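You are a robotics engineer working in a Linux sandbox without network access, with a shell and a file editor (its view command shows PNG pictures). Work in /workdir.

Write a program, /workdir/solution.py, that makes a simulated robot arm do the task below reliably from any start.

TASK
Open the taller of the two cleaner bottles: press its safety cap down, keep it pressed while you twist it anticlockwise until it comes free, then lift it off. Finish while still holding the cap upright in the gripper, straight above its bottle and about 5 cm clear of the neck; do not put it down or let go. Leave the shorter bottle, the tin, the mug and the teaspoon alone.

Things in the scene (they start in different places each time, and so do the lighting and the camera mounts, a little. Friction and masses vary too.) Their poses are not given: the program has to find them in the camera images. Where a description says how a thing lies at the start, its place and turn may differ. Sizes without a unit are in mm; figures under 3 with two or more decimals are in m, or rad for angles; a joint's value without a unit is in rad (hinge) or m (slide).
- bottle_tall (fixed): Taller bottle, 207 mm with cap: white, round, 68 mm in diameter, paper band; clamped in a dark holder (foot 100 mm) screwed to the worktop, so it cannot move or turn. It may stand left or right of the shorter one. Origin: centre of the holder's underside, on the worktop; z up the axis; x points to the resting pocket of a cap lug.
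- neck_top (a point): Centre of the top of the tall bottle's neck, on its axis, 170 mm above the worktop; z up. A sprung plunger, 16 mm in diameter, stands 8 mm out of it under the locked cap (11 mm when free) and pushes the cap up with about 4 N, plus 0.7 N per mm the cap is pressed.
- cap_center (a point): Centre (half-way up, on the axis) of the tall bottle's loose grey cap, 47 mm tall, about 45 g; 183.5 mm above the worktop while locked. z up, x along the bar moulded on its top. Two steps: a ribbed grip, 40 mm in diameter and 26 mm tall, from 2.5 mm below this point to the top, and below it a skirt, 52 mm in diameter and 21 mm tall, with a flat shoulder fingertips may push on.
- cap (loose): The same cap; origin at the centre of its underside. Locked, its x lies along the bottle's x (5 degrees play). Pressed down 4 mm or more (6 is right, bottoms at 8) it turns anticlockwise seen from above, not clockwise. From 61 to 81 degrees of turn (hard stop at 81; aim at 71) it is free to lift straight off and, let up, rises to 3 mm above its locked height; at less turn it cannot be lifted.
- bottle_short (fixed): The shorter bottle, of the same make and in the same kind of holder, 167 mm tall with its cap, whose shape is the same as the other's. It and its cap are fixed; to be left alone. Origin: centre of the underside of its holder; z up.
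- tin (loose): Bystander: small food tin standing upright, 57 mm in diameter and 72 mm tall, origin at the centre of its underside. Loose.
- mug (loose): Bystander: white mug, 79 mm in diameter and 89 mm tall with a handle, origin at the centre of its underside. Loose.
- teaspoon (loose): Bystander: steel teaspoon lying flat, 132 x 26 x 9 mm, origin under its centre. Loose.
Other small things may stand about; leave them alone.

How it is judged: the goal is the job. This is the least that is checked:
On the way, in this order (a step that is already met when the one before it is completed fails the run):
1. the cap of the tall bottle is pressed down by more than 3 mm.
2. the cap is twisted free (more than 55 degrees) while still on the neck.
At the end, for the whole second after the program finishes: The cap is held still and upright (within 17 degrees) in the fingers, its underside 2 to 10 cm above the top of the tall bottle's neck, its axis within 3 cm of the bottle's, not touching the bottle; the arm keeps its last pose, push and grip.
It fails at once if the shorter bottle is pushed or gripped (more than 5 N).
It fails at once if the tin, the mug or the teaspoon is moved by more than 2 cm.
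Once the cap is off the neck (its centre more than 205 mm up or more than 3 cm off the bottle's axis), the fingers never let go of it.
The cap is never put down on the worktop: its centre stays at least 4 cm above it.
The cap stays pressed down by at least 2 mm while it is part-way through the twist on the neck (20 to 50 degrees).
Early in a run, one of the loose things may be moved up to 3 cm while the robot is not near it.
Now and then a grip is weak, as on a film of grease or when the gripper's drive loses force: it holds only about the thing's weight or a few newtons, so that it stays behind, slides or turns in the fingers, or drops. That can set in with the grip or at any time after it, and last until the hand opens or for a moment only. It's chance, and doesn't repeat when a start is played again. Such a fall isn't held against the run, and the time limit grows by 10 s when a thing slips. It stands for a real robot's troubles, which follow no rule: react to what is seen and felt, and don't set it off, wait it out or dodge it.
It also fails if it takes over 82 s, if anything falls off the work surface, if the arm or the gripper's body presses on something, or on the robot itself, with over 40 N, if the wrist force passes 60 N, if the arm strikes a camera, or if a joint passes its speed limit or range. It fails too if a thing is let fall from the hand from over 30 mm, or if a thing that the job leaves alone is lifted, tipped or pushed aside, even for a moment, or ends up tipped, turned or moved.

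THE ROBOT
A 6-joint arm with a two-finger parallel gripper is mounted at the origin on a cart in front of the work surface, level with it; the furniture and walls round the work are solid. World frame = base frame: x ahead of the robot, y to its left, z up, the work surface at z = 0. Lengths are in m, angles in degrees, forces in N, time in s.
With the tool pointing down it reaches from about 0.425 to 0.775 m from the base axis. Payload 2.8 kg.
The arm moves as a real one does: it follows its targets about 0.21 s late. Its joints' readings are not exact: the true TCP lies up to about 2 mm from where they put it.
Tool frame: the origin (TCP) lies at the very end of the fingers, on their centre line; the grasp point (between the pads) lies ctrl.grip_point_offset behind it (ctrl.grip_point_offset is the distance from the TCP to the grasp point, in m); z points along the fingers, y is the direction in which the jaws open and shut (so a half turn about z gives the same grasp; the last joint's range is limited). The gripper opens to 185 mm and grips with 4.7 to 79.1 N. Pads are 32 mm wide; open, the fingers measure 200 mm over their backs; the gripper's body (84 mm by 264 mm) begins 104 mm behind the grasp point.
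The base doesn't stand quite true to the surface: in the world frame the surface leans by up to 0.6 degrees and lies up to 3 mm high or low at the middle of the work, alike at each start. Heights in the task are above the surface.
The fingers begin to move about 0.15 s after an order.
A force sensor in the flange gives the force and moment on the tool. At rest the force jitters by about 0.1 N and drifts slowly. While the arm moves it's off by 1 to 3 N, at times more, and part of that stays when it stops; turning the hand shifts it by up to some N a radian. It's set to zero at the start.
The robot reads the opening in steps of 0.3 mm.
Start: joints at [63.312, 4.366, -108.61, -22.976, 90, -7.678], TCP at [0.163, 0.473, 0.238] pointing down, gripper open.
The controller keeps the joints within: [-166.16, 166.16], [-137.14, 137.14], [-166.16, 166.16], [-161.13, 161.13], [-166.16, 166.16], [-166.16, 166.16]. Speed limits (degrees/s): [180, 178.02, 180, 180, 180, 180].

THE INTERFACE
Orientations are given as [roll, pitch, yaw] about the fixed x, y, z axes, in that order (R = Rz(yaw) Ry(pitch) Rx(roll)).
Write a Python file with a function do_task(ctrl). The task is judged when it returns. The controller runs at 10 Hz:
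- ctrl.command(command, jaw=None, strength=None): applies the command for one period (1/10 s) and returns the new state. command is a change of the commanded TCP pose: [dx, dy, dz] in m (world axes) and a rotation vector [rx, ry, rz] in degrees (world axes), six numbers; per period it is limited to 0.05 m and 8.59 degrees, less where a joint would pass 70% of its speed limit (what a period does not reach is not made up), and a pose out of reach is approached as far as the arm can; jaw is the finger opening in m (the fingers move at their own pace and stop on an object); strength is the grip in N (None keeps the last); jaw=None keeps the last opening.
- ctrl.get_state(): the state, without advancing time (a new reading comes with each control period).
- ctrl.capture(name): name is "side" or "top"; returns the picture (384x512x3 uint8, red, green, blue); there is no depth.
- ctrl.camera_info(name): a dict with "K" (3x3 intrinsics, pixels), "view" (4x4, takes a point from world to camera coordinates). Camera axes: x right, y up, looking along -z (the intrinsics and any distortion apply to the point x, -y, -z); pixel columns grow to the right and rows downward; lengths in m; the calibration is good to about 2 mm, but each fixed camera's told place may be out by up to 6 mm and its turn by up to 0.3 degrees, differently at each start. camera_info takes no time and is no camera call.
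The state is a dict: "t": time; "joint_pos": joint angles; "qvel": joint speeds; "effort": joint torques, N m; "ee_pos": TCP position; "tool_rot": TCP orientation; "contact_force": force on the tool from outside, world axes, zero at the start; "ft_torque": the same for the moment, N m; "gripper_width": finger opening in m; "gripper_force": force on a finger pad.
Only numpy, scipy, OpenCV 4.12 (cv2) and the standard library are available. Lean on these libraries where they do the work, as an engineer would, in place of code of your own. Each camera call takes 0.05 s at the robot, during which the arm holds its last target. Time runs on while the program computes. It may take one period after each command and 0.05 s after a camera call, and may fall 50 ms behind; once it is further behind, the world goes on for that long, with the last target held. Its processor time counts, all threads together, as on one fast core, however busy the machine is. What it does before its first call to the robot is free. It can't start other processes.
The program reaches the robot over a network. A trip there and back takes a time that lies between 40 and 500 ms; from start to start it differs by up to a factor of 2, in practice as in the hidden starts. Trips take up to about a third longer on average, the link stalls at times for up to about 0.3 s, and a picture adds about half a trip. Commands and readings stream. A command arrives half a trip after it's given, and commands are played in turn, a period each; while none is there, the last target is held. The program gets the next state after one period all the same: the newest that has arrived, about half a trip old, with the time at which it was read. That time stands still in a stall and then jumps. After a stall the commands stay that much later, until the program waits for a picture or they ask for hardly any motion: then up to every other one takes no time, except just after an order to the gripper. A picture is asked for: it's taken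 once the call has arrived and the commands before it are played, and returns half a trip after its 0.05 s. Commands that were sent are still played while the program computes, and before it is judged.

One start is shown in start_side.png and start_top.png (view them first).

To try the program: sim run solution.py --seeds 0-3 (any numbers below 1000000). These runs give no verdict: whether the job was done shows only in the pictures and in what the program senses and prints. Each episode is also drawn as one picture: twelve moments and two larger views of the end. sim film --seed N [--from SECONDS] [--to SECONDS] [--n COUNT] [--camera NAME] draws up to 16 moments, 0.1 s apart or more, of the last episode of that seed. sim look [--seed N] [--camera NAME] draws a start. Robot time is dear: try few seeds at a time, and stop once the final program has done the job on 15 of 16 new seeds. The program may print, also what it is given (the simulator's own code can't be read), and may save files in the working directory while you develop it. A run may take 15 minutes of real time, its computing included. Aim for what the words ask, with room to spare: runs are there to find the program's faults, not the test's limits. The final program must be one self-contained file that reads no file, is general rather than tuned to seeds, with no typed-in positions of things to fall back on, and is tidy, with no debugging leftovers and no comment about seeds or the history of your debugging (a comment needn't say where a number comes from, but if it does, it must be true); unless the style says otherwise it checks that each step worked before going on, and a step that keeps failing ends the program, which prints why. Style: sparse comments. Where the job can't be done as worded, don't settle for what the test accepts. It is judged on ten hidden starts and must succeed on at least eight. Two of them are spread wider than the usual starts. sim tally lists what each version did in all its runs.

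View /workdir/start_side.png

View /workdir/start_top.png

```bash
cd /workdir; ls -la; sim --help; sim run --help; sim look --help; sim film --help; nproc; python3 -V
```

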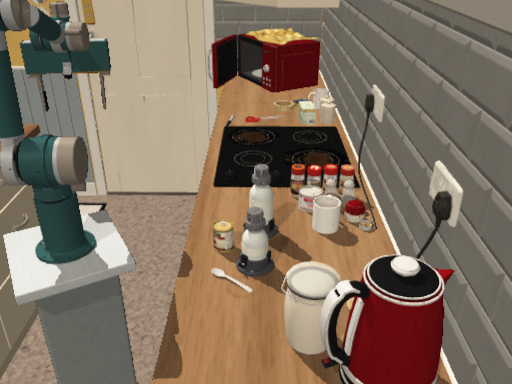

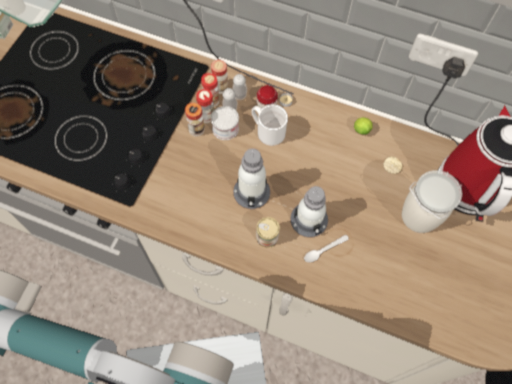

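```text
total 580
drwxr-xr-x  3 agent agent   4096 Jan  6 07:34 .
drwxr-xr-x 23 root  root    4096 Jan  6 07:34 ..
drwxr-xr-x  2 agent agent   4096 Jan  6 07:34 pics
-rw-r--r--  1 agent agent 314310 Jan  1  1970 start_side.png
-rw-r--r--  1 agent agent 264075 Jan  1  1970 start_top.png
usage: sim [-h] {run,look,film,tally} ...

positional arguments:
  {run,look,film,tally}

options:
  -h, --help            show this help message and exit
usage: sim run [-h] [--seeds SEEDS] [--film] program

positional arguments:
  program

options:
  -h, --help     show this help message and exit
  --seeds SEEDS
  --film
usage: sim look [-h] [--seed SEED] [--camera CAMERA]

options:
  -h, --help       show this help message and exit
  --seed SEED
  --camera CAMERA
usage: sim film [-h] [--seed SEED] [--from START] [--to STOP] [--n N]
                [--camera CAMERA]

options:
  -h, --help       show this help message and exit
  --seed SEED
  --from START
  --to STOP
  --n N
  --camera CAMERA
4
Python 3.13.15
```

```bash
cd /workdir; mkdir -p data; cat > probe.py <<'E'
import numpy as np, cv2, pickle, os, time
def do_task(ctrl):
    s=ctrl.get_state(); print(s, ctrl.grip_point_offset, [a for a in dir(ctrl) if not a.startswith('_')])
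    d={}
    for n in('side','top'):
        d[n]=ctrl.capture(n); d[n+'_info']=ctrl.camera_info(n); print(d[n+'_info']); print(ctrl.get_state()['t'])
    k=len(os.listdir('data'))
    pickle.dump(d,open('data/%d_%d.pkl'%(k,int(d['top'].sum())),'wb'))
E
sim run probe.py --seeds 0-1; ls data pics; sim look --seed 2; sim tally
```

```text
seed 0: ran (2.45 s)
  peaks (forces smoothed over 0.04 s; joint_speed as a share of its limit): {'wrist_N': 0.03, 'joint_speed': 0.0}
  printed:
    {'t': 0.0, 'joint_pos': array([  63.31168338,    4.39754913, -108.65860216,  -22.94551166,
             90.00018681,   -7.67834991]), 'qvel': array([ 0.02243021, -0.00672563, -0.07072755, -0.06238919, -0.03560003,
            0.00893498]), 'effort': array([-3.06935765e-02, -2.05419481e+01,  1.81025285e+01, -5.44040088e+00,
           -4.98408290e-03,  1.41876728e-02]), 'ee_pos': array([0.1626337 , 0.47230174, 0.23771091]), 'tool_rot': array([-1.79985032e+02,  1.09622644e-01,  7.09900474e+01]), 'contact_force': array([0., 0., 0.]), 'ft_torque': array([-3.03537853e-05, -4.27087456e-04,  2.58349644e-04]), 'gripper_force': 0.0, 'gripper_width': 0.184608} 0.0115 ['MotionError', 'camera_info', 'capture', 'command', 'get_state', 'grip_point_offset']
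    {'K': array([[485.88556304,   0.        , 250.71783303],
           [  0.        , 485.88556304, 193.89675217],
           [  0.        ,   0.        ,   1.        ]]), 'view': array([[ 0.86173081, -0.50685184, -0.02283048, -0.5202712 ],
           [ 0.2553526 ,  0.39437842,  0.88275745, -0.15314317],
           [-0.43842338, -0.76652911,  0.46927397, -1.32899205],
           [ 0.        ,  0.        ,  0.        ,  1.        ]])}
    0.3917
    {'K': array([[543.50670373,   0.        , 252.5046788 ],
           [  0.        , 543.50670373, 190.18163802],
           [  0.        ,   0.        ,   1.        ]]), 'view': array([[-0.21409526, -0.97679681,  0.00558727, -0.08145962],
           [ 0.87707996, -0.18971504,  0.44129236, -0.53030593],
           [-0.42999298,  0.09937908,  0.897346  , -1.19957281],
           [ 0.        ,  0.        ,  0.        ,  1.        ]])}
    0.9917
seed 1: ran (2.68 s)
  peaks (forces smoothed over 0.04 s; joint_speed as a share of its limit): {'wrist_N': 0.03, 'joint_speed': 0.0}
  printed:
    {'t': 0.0, 'joint_pos': array([  63.31201549,    4.39785349, -108.65906531,  -22.94584224,
             90.00028063,   -7.67747147]), 'qvel': array([-0.00419368,  0.01204235, -0.06504914, -0.04796804,  0.03848593,
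            0.04252821]), 'effort': array([ -0.02302701, -20.5883078 ,  18.12002622,  -5.43515059,
             0.03408304,   0.03296867]), 'ee_pos': array([0.1626298 , 0.4723014 , 0.23770572]), 'tool_rot': array([-1.79984882e+02,  1.10043362e-01,  7.09895012e+01]), 'contact_force': array([0., 0., 0.]), 'ft_torque': array([0.00495019, 0.00329993, 0.00186528]), 'gripper_force': 0.0, 'gripper_width': 0.184608} 0.0115 ['MotionError', 'camera_info', 'capture', 'command', 'get_state', 'grip_point_offset']
    {'K': array([[485.88556304,   0.        , 250.71783303],
           [  0.        , 485.88556304, 193.89675217],
           [  0.        ,   0.        ,   1.        ]]), 'view': array([[ 0.86810827, -0.49625435, -0.01093844, -0.52817026],
           [ 0.25593332,  0.42861059,  0.86648202, -0.12582408],
           [-0.42530714, -0.75499972,  0.49908842, -1.33615483],
           [ 0.        ,  0.        ,  0.        ,  1.        ]])}
    0.4417
    {'K': array([[543.50670373,   0.        , 252.5046788 ],
           [  0.        , 543.50670373, 190.18163802],
           [  0.        ,   0.        ,   1.        ]]), 'view': array([[-0.26460523, -0.96432064, -0.00835334, -0.07628402],
           [ 0.87333854, -0.24329571,  0.42200355, -0.50905457],
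           [-0.40897906,  0.10436905,  0.90655569, -1.20484744],
           [ 0.        ,  0.        ,  0.        ,  1.        ]])}
    1.15
2 run
data:
0_79535376.pkl
1_84155602.pkl

pics:
picture: /workdir/pics/look_1.png
version 1, probe.py: 2 runs, on seeds 0-1; peak wrist force 0 N, highest fall 0 mm, largest shift of a thing to be left alone 0 mm
The program as it stands hasn't run.
```

```bash
cd /workdir; sim run probe.py --seeds 2-11 | grep -E "seed|^    [0-9]"; ls data pics; cat > mont.py <<'E'
import pickle,glob,cv2,numpy as np
fs=sorted(glob.glob('data/*.pkl'),key=lambda f:int(f.split('/')[1].split('_')[0]))
D=[pickle.load(open(f,'rb')) for f in fs]
for n in('side','top'):
    im=np.vstack([np.hstack([d[n] for d in D[i:i+4]]) for i in (0,4,8)])
    cv2.imwrite('m_%s.png'%n,im[...,::-1])
for d in D:
    print([ np.round(np.linalg.inv(d[n+'_info']['view'])[:3,3],3) for n in ('side','top')])
E
python3 mont.py
```

View /workdir/m_side.png

View /workdir/m_top.png

```text
seed 2: ran (2.95 s)
    0.5583
    1.3667
seed 3: ran (2.64 s)
    0.4333
    1.15
seed 4: ran (2.98 s)
    0.6083
    1.4333
seed 5: ran (2.9 s)
    0.575
    1.375
seed 6: ran (3.02 s)
    0.5667
    1.4583
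seed 7: ran (2.69 s)
    0.4833
    1.1917
seed 8: ran (2.98 s)
    0.6
    1.4583
seed 9: ran (2.98 s)
    0.625
    1.45
seed 10: ran (2.4 s)
    0.3833
    0.9083
seed 11: ran (2.42 s)
    0.4
    0.9583
data:
0_79535376.pkl
10_83798416.pkl
11_80844300.pkl
1_84155602.pkl
2_83209622.pkl
3_81078228.pkl
4_79112011.pkl
5_80941828.pkl
6_74557195.pkl
7_71933787.pkl
8_81272879.pkl
9_77635765.pkl

pics:
look_1.png
[array([-0.078, -1.217,  0.77 ]), array([-0.068, -0.072,  1.306])]
[array([-0.095, -1.222,  0.747]), array([-0.068, -0.061,  1.311])]
[array([-0.073, -1.222,  0.765]), array([-0.082, -0.079,  1.335])]
[array([-0.096, -1.225,  0.762]), array([-0.067, -0.08 ,  1.33 ])]
[array([-0.067, -1.227,  0.756]), array([-0.092, -0.073,  1.333])]
[array([-0.089, -1.216,  0.771]), array([-0.066, -0.073,  1.303])]
[array([-0.092, -1.227,  0.771]), array([-0.084, -0.092,  1.334])]
[array([-0.093, -1.241,  0.741]), array([-0.067, -0.063,  1.303])]
[array([-0.067, -1.214,  0.764]), array([-0.093, -0.067,  1.325])]
[array([-0.076, -1.242,  0.754]), array([-0.094, -0.078,  1.33 ])]
[array([-0.081, -1.202,  0.747]), array([-0.079, -0.077,  1.337])]
[array([-0.09 , -1.225,  0.752]), array([-0.091, -0.075,  1.304])]
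```

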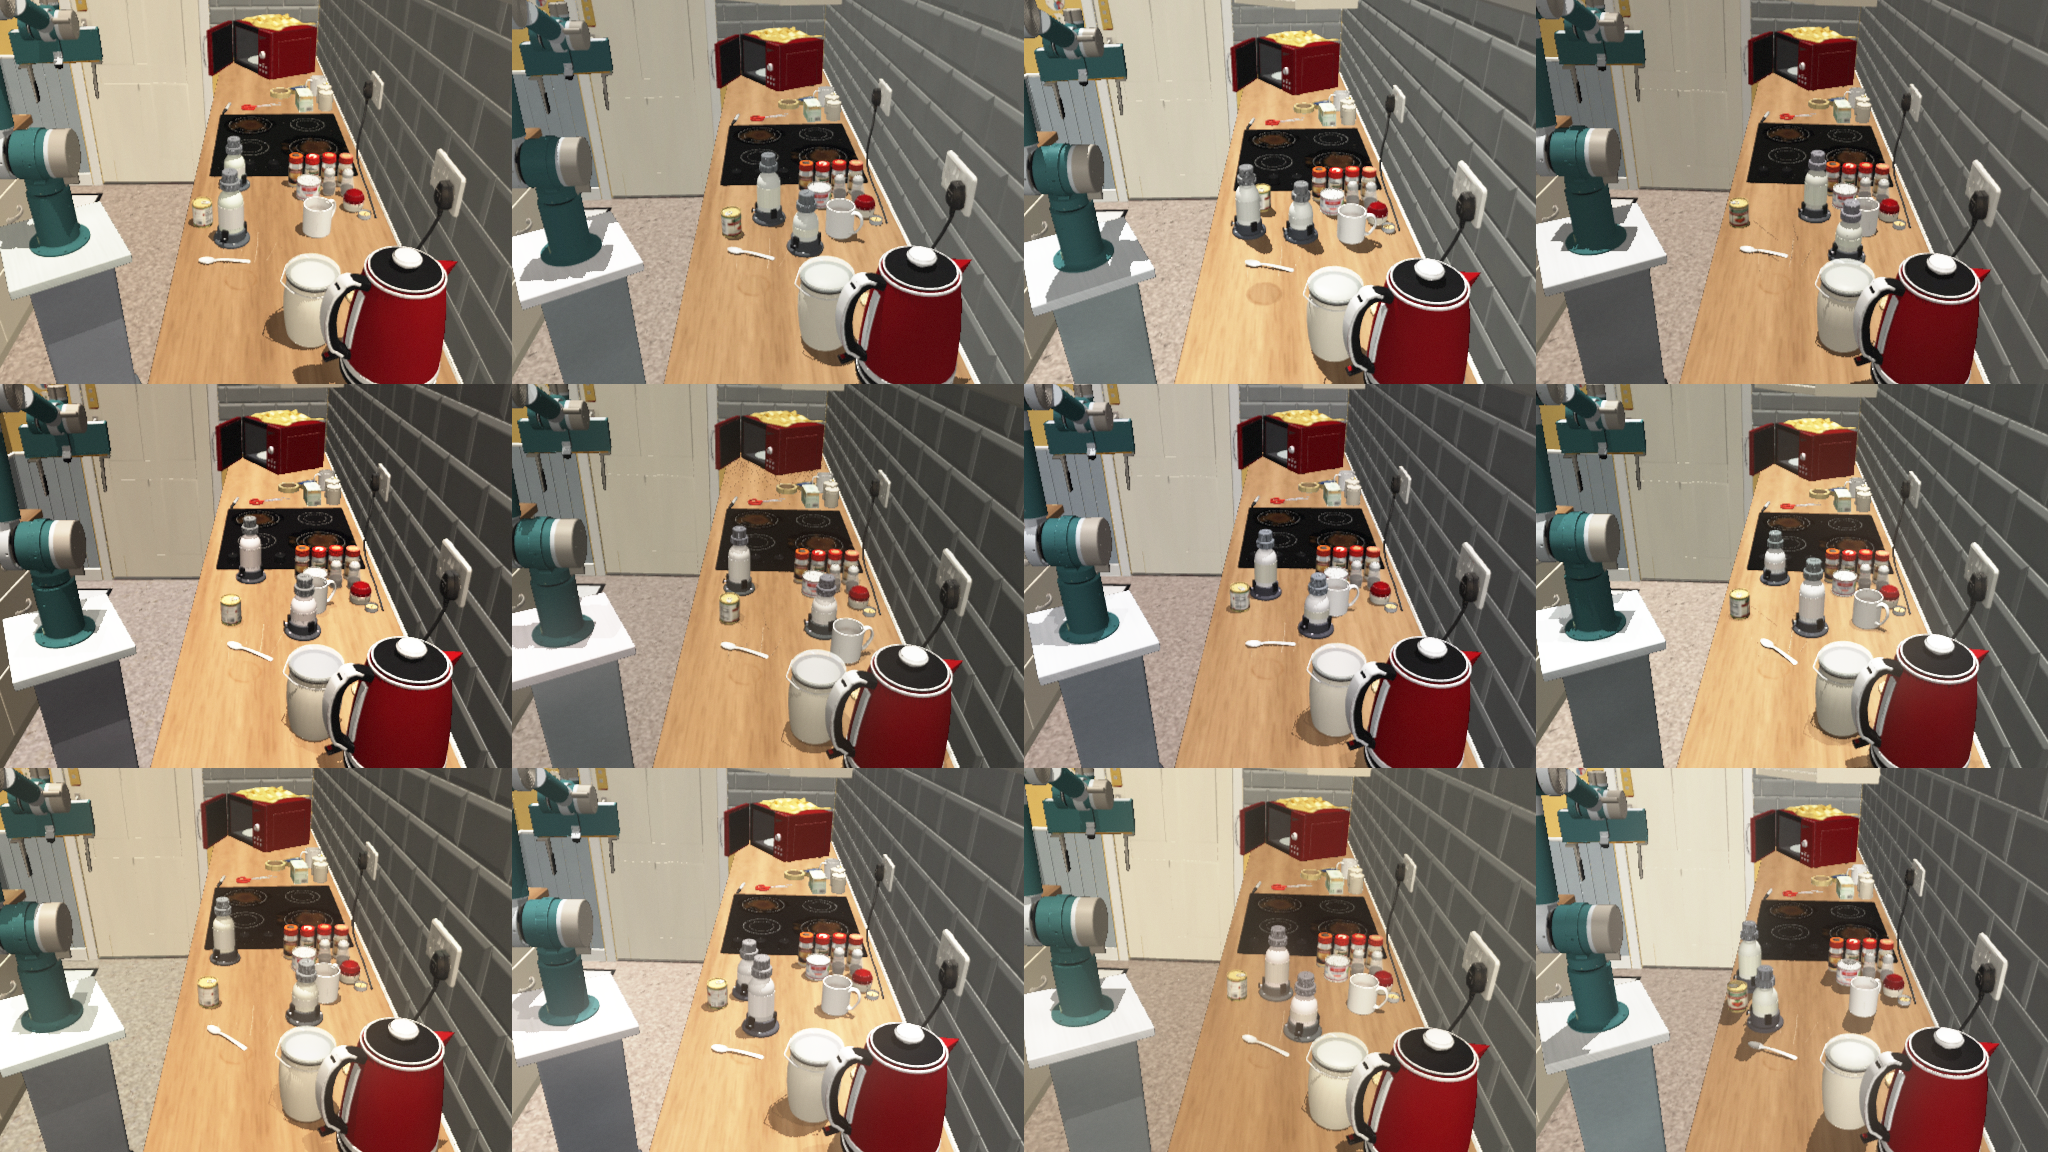

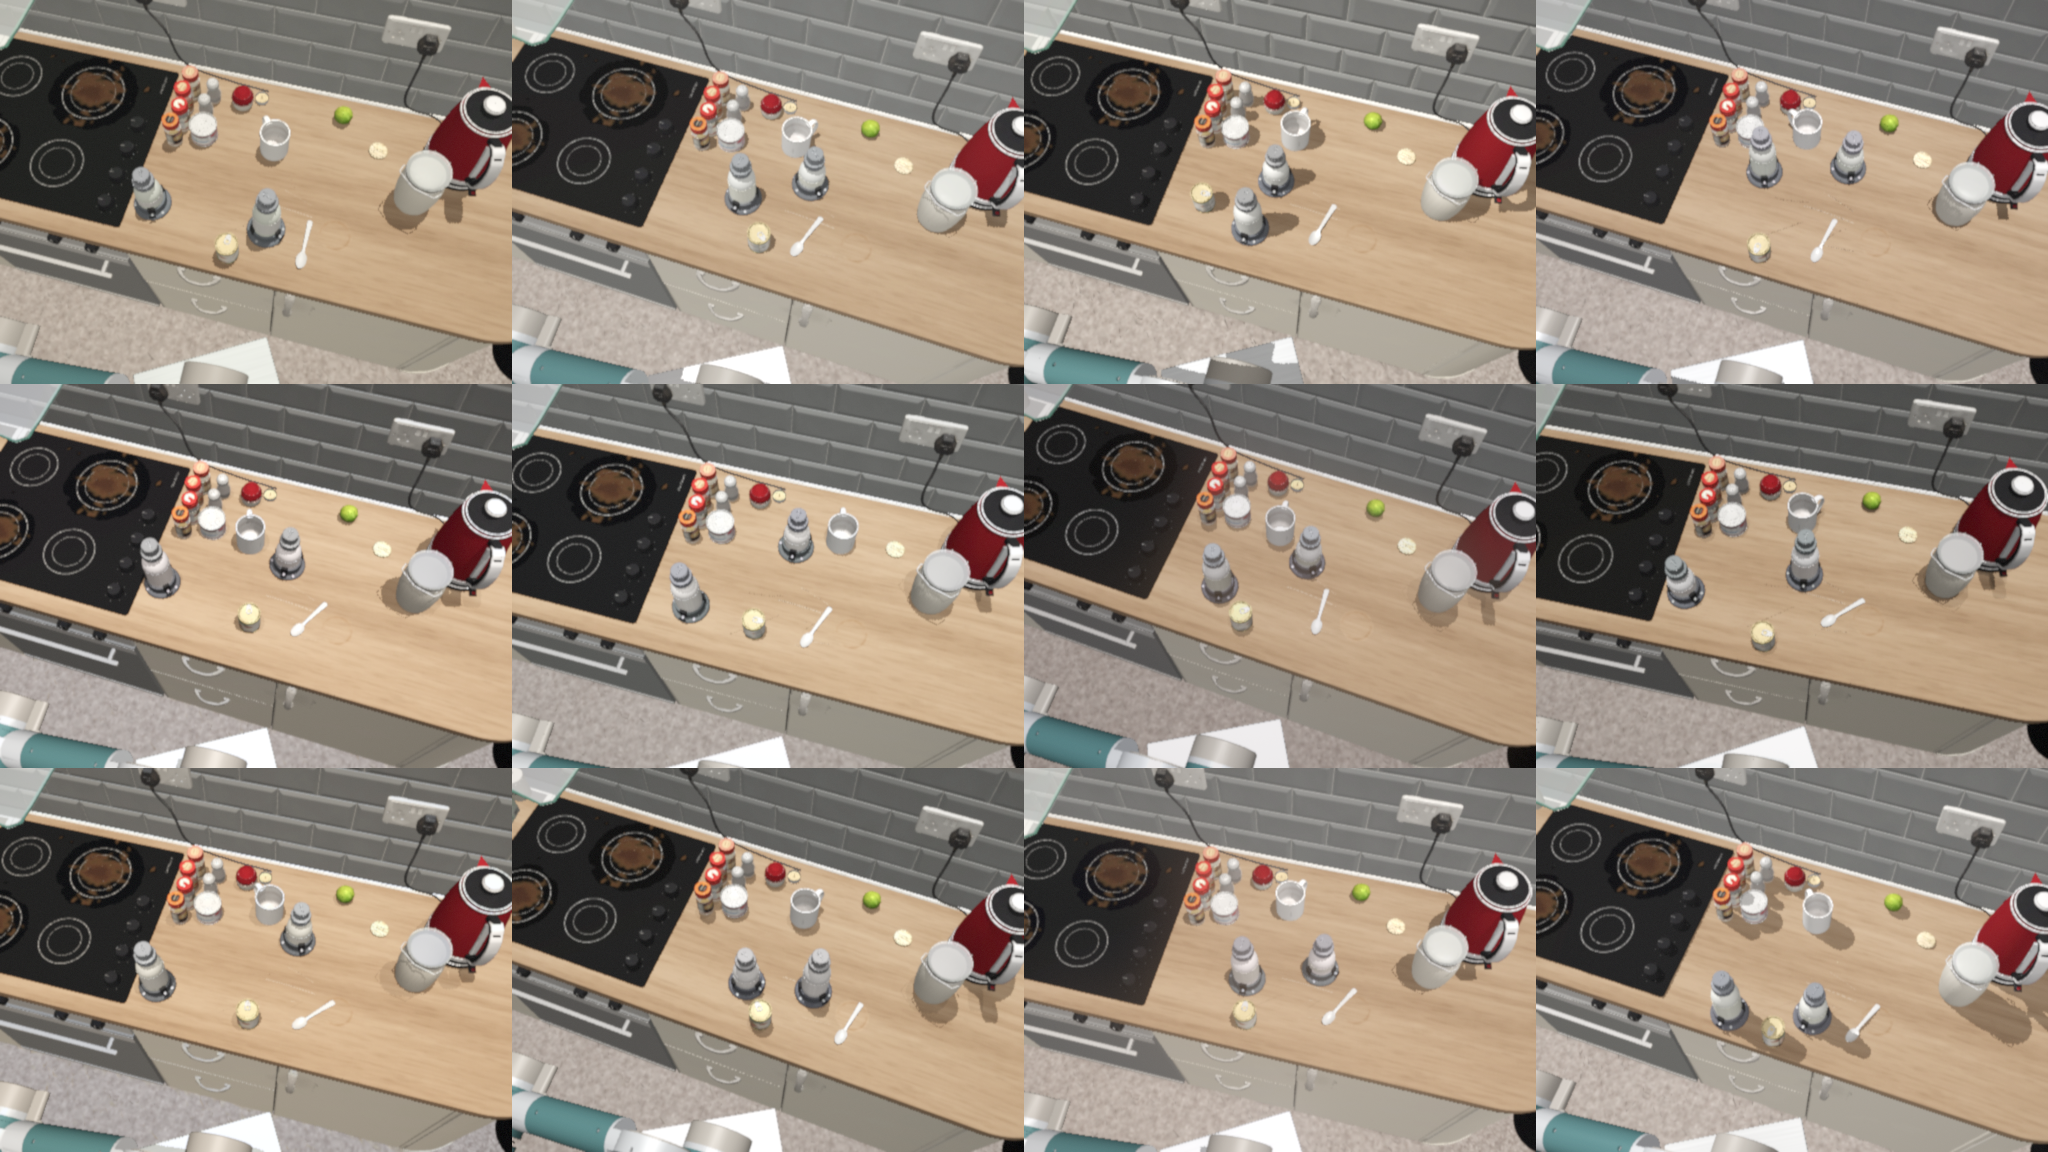

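```bash
cd /workdir; cat > z.py <<'E'
import pickle,glob,cv2,numpy as np
fs=sorted(glob.glob('data/*.pkl'),key=lambda f:int(f.split('/')[1].split('_')[0]))
D=[pickle.load(open(f,'rb')) for f in fs]
r=[]
for i in (1,4,10):
    d=D[i]
    r.append(np.hstack([cv2.resize(d['side'][125:275,200:360],None,fx=5,fy=5,interpolation=cv2.INTER_CUBIC),cv2.resize(d['top'][110:260,130:330],None,fx=5,fy=5,interpolation=cv2.INTER_CUBIC)]))
cv2.imwrite('z.png',np.vstack(r)[...,::-1])
E
python3 z.py
```

View /workdir/z.png

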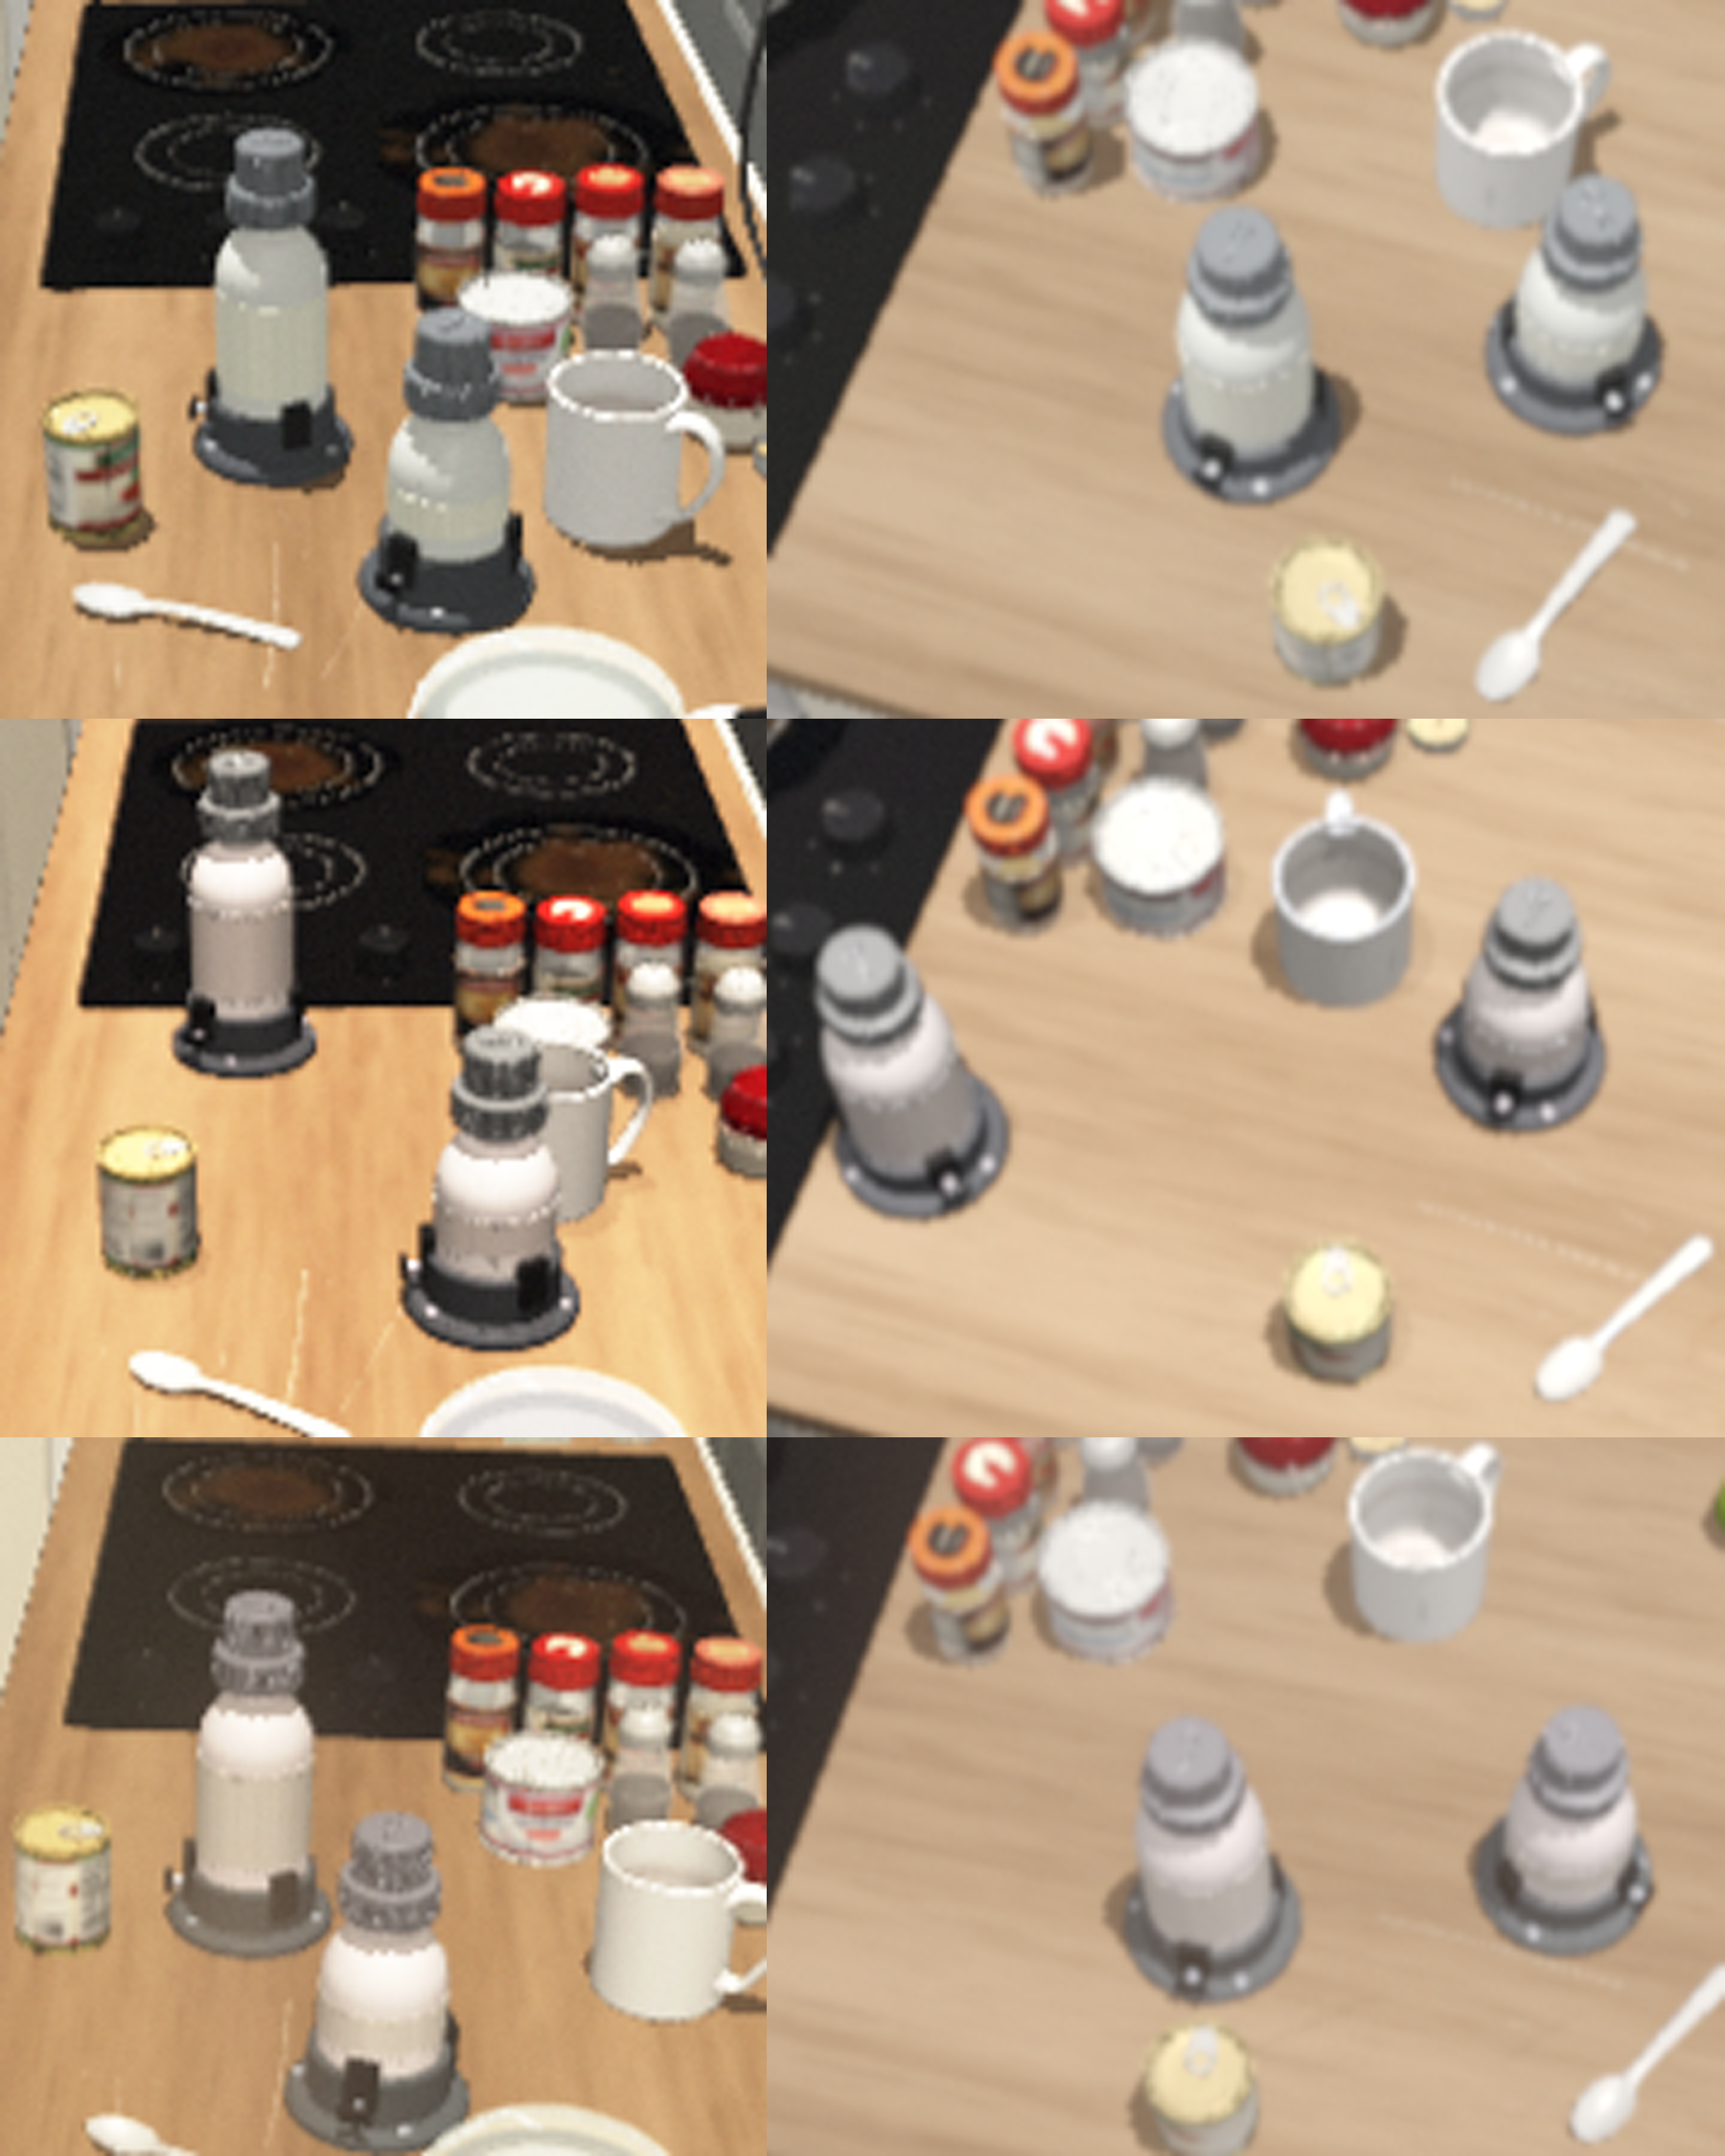

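```bash
cd /workdir; cat > vis.py <<'E'
import cv2
import numpy as np

TALL, SHORT = 0.207, 0.167
GRIP_R, GRIP_H = 0.020, 0.026
SKIRT_R, CAP_H = 0.026, 0.047
BODY_R, FOOT_R = 0.034, 0.050


class View:
    """One picture with the camera that took it."""

    def __init__(self, picture, info):
        self.K, self.view = np.array(info["K"]), np.array(info["view"])
        self.eye = np.linalg.inv(self.view)[:3, 3]
        self.P = self.K @ np.diag([1.0, -1.0, -1.0]) @ self.view[:3]
        self.rgb = cv2.GaussianBlur(picture.astype(np.float32), (0, 0), 0.6)
        self.light = self.rgb.mean(axis=2)
        spread = (self.rgb.max(axis=2) - self.rgb.min(axis=2)) / (self.rgb.max(axis=2) + 30)
        self.neutral = np.clip((0.26 - spread) / 0.12, 0, 1)

    def project(self, points):
        h = points @ self.P[:, :3].T + self.P[:, 3]
        return h[..., :2] / h[..., 2:]

    def sample(self, image, pixels):
        return cv2.remap(image, pixels.astype(np.float32), None, cv2.INTER_LINEAR)

    def around(self, xy, model):
        """World points of a model (radius, angle from the camera's side, z) put at each xy."""
        facing = np.arctan2(self.eye[1] - xy[:, 1], self.eye[0] - xy[:, 0])
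        r, angle, z = model.T
        a = facing[:, None] + np.radians(angle)
        return np.stack([xy[:, :1] + r * np.cos(a), xy[:, 1:] + r * np.sin(a), z + 0 * a], axis=-1)


def rings(radii_heights, angles):
    return np.array([(r, a, z) for r, z in radii_heights for a in angles], float)


def shade_score(view, xy, height):
    """How much each place looks like a dark holder, a white body and a grey cap."""
    parts = [
        rings([(0.045, 0.008), (0.039, 0.018)], range(-75, 76, 25)),
        rings([(BODY_R, z) for z in np.linspace(0.055, height - 0.085, 3)] + [(0.029, height - 0.068)], (-45, -15, 15, 45)),
        rings([(SKIRT_R, height - 0.038), (GRIP_R, height - 0.013), (0.005, height)], (-45, -15, 15, 45)),
    ]
    pixels = view.project(view.around(xy, np.vstack(parts)))
    shade = np.repeat([0.0, 1.0, 0.45], [len(p) for p in parts])
    shade = (shade - shade.mean()) / shade.std()
    light = view.sample(view.light, pixels)
    match = (light * shade).mean(axis=1) / (light.std(axis=1) + 8)
    return np.clip(match, 0, 1) * view.sample(view.neutral, pixels).mean(axis=1)


def outline(height):
    """Pairs of model points that run along the bottle's visible edges."""
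    arcs = [(GRIP_R, height, range(90, 271, 12)),
            (SKIRT_R, height - CAP_H, range(-72, 73, 18)),
            (FOOT_R, 0.001, range(-90, 91, 10))]
    walls = [(GRIP_R, height - 0.018, height, 3), (SKIRT_R, height - CAP_H, height - GRIP_H, 4),
             (BODY_R, 0.05, height - 0.08, 6)]
    first = [rings([(r, z)], angles) for r, z, angles in arcs]
    second = [m + (0, 1, 0) for m in first]
    for r, low, high, n in walls:
        first.append(rings([(r, z) for z in np.linspace(low, high, n)], (-90, 90)))
        second.append(first[-1] + (0, 0, 0.001))
    return np.vstack(first), np.vstack(second)


def fit_outline(view, xy, height, reach=5.0):
    """Slides the outline over the picture; returns its score and the pixel of the cap's centre."""
    a, b = (view.project(view.around(xy[None], m))[0] for m in outline(height))
    normal = (b - a)[:, ::-1] * (1, -1)
    normal /= np.linalg.norm(normal, axis=1, keepdims=True)
    steps = np.arange(-reach, reach + 0.1, 0.25)
    shifts = np.stack(np.meshgrid(steps, steps), axis=-1).reshape(-1, 2)
    at = a + shifts[:, None]
    step = np.linalg.norm(view.sample(view.rgb, at + normal) - view.sample(view.rgb, at - normal), axis=2)
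    score = (step / (step + 40)).mean(axis=1)
    best = score.argmax()
    return score[best], view.project(np.append(xy, height - CAP_H / 2)) + shifts[best]


def triangulate(views, pixels, z):
    rows = []
    for view, pixel in zip(views, pixels):
        rows += [view.P[i] - pixel[i] * view.P[2] for i in (0, 1)]
    rows = np.array(rows)
    rows /= np.linalg.norm(rows[:, :3], axis=1, keepdims=True)
    rhs = -rows[:, 3] - rows[:, 2] * z
    xy = np.linalg.lstsq(rows[:, :2], rhs, rcond=None)[0]
    return xy, np.abs(rows[:, :2] @ xy - rhs).max()


def find_bottles(views):
    xs, ys = np.arange(0.33, 0.86, 0.005), np.arange(-0.5, 0.5, 0.005)
    grid = np.stack(np.meshgrid(xs, ys), axis=-1)
    xy = grid.reshape(-1, 2)
    found = {}
    for height in (TALL, SHORT):
        top, side = (shade_score(v, xy, height).reshape(grid.shape[:2]) for v in views)
        score = (top + 0.7 * cv2.dilate(side, np.ones((3, 3)))).ravel()
        found[height] = []
        for _ in range(4):
            i = score.argmax()
            fits = [fit_outline(v, xy[i], height) for v in views]
            place, miss = triangulate(views, [f[1] for f in fits], height - CAP_H / 2)
            found[height].append((score[i], fits[0][0], fits[1][0], place, miss, [f[1] for f in fits]))
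            score[np.linalg.norm(xy - xy[i], axis=1) < 0.07] = -1
    return found
E
cat > tv.py <<'E'
import pickle,glob,cv2,numpy as np,time
from vis import *
fs=sorted(glob.glob('data/*.pkl'),key=lambda f:int(f.split('/')[1].split('_')[0]))
tiles=[]
for f in fs:
    d=pickle.load(open(f,'rb'))
    V=[View(d[n],d[n+'_info']) for n in('top','side')]
    t=time.time();F=find_bottles(V);print(f,time.time()-t)
    row=[]
    for h in F:
        print('  ',h,' | '.join('%.2f %.2f %.2f (%.3f %.3f) %.1f'%(c[0],c[1],c[2],*c[3],c[4]*1e3) for c in F[h][:3]))
    c=max(F[TALL],key=lambda c:c[0]+2*c[1]+c[2])
    for v,n,p in zip(V,('top','side'),c[5]):
        a=v.project(v.around(c[3][None],outline(TALL)[0]))[0]; a+=p-v.project(np.append(c[3],TALL-CAP_H/2))
        x0,y0=int(p[0])-28,int(p[1])-20
        im=cv2.resize(d[n][y0:y0+90,x0:x0+56],None,fx=6,fy=6,interpolation=cv2.INTER_CUBIC)
        for q in a: cv2.circle(im,(int((q[0]-x0+.5)*6),int((q[1]-y0+.5)*6)),2,(0,255,0),-1)
        row.append(im)
    tiles.append(np.hstack(row))
cv2.imwrite('z.png',np.vstack([np.hstack(tiles[i:i+3]) for i in range(0,12,3)])[...,::-1])
E
python3 tv.py
```

View /workdir/z.png

```text
data/0_79535376.pkl 0.663604736328125
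   0.207 1.19 0.50 0.63 (0.410 -0.229) 5.1 | 0.75 0.41 0.41 (0.561 0.038) 7.3 | 0.58 0.36 0.17 (0.392 0.165) 7.0
   0.167 1.15 0.61 0.72 (0.562 0.037) 5.1 | 1.09 0.44 0.55 (0.417 -0.232) 5.3 | 0.70 0.40 0.43 (0.739 -0.139) 7.4
data/1_84155602.pkl 0.5861806869506836
   0.207 1.23 0.53 0.69 (0.546 -0.142) 3.5 | 0.94 0.42 0.54 (0.547 -0.328) 3.1 | 0.51 0.33 0.18 (0.405 0.156) 4.1
   0.167 1.25 0.53 0.64 (0.549 -0.327) 2.6 | 1.14 0.46 0.49 (0.554 -0.141) 13.6 | 0.72 0.43 0.42 (0.736 -0.146) 12.3
data/2_83209622.pkl 0.6245722770690918
   0.207 1.16 0.55 0.68 (0.451 -0.118) 4.4 | 0.99 0.41 0.39 (0.568 -0.221) 1.3 | 0.70 0.35 0.19 (0.409 0.160) 13.6
   0.167 1.21 0.54 0.70 (0.568 -0.217) 5.3 | 0.97 0.46 0.47 (0.459 -0.116) 9.5 | 0.69 0.37 0.19 (0.416 0.173) 6.3
data/3_81078228.pkl 0.6835894584655762
   0.207 1.13 0.53 0.70 (0.611 -0.163) 1.1 | 0.68 0.36 0.41 (0.574 -0.385) 9.9 | 0.53 0.34 0.18 (0.405 0.150) 10.8
   0.167 0.98 0.47 0.59 (0.621 -0.161) 9.6 | 0.93 0.53 0.55 (0.572 -0.388) 1.6 | 0.72 0.42 0.46 (0.731 -0.157) 11.3
data/4_79112011.pkl 0.7123963832855225
   0.207 1.04 0.68 0.75 (0.590 0.024) 5.3 | 0.83 0.40 0.54 (0.563 -0.316) 10.9 | 0.58 0.39 0.18 (0.401 0.156) 13.0
   0.167 1.11 0.57 0.69 (0.563 -0.320) 4.0 | 0.78 0.47 0.49 (0.732 -0.149) 14.7 | 0.74 0.64 0.67 (0.602 0.029) 9.4
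data/5_80941828.pkl 0.6190354824066162
   0.207 1.13 0.54 0.69 (0.525 -0.020) 2.2 | 0.79 0.36 0.46 (0.625 -0.336) 9.0 | 0.64 0.37 0.17 (0.401 0.157) 13.6
   0.167 1.10 0.56 0.59 (0.620 -0.333) 3.2 | 0.96 0.50 0.57 (0.535 -0.016) 6.6 | 0.80 0.43 0.41 (0.735 -0.146) 3.0
data/6_74557195.pkl 0.6778936386108398
   0.207 1.10 0.51 0.73 (0.524 -0.063) 5.1 | 0.87 0.33 0.49 (0.556 -0.307) 11.4 | 0.69 0.34 0.19 (0.406 0.154) 12.5
   0.167 1.10 0.50 0.66 (0.553 -0.307) 5.2 | 0.87 0.41 0.59 (0.523 -0.063) 5.6 | 0.74 0.38 0.50 (0.739 -0.143) 18.7
data/7_71933787.pkl 0.59049391746521
   0.207 1.01 0.54 0.72 (0.522 -0.279) 3.1 | 0.76 0.43 0.46 (0.570 0.030) 2.4 | 0.42 0.44 0.30 (0.731 -0.146) 15.8
   0.167 1.12 0.63 0.75 (0.570 0.030) 3.6 | 0.81 0.49 0.41 (0.537 -0.284) 8.1 | 0.75 0.42 0.43 (0.743 -0.141) 11.1
data/8_81272879.pkl 0.5935325622558594
   0.207 1.07 0.65 0.73 (0.549 0.035) 2.7 | 0.83 0.36 0.53 (0.576 -0.366) 2.4 | 0.53 0.36 0.18 (0.403 0.156) 14.0
   0.167 1.09 0.55 0.62 (0.577 -0.365) 1.9 | 0.92 0.60 0.62 (0.564 0.043) 10.9 | 0.74 0.45 0.42 (0.743 -0.153) 5.8
data/9_77635765.pkl 0.6189436912536621
   0.207 0.97 0.54 0.71 (0.435 -0.308) 6.1 | 0.55 0.38 0.18 (0.399 0.157) 6.0 | 0.54 0.38 0.34 (0.488 -0.138) 10.3
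   0.167 1.01 0.42 0.51 (0.432 -0.310) 6.7 | 0.70 0.42 0.46 (0.748 -0.132) 6.6 | 0.65 0.55 0.59 (0.486 -0.139) 5.9
data/10_83798416.pkl 0.5751421451568604
   0.207 1.13 0.51 0.63 (0.512 -0.146) 4.6 | 0.91 0.34 0.44 (0.482 -0.341) 6.0 | 0.60 0.33 0.18 (0.402 0.160) 8.4
   0.167 1.19 0.51 0.58 (0.482 -0.342) 5.2 | 0.90 0.45 0.49 (0.521 -0.146) 10.5 | 0.64 0.37 0.40 (0.731 -0.142) 15.3
data/11_80844300.pkl 0.5587413311004639
   0.207 1.04 0.50 0.56 (0.438 -0.031) 7.4 | 1.01 0.37 0.38 (0.383 -0.244) 10.5 | 0.68 0.36 0.18 (0.393 0.153) 13.5
   0.167 1.27 0.55 0.57 (0.388 -0.236) 6.8 | 0.90 0.46 0.41 (0.438 -0.033) 13.0 | 0.67 0.35 0.18 (0.401 0.164) 11.1
```

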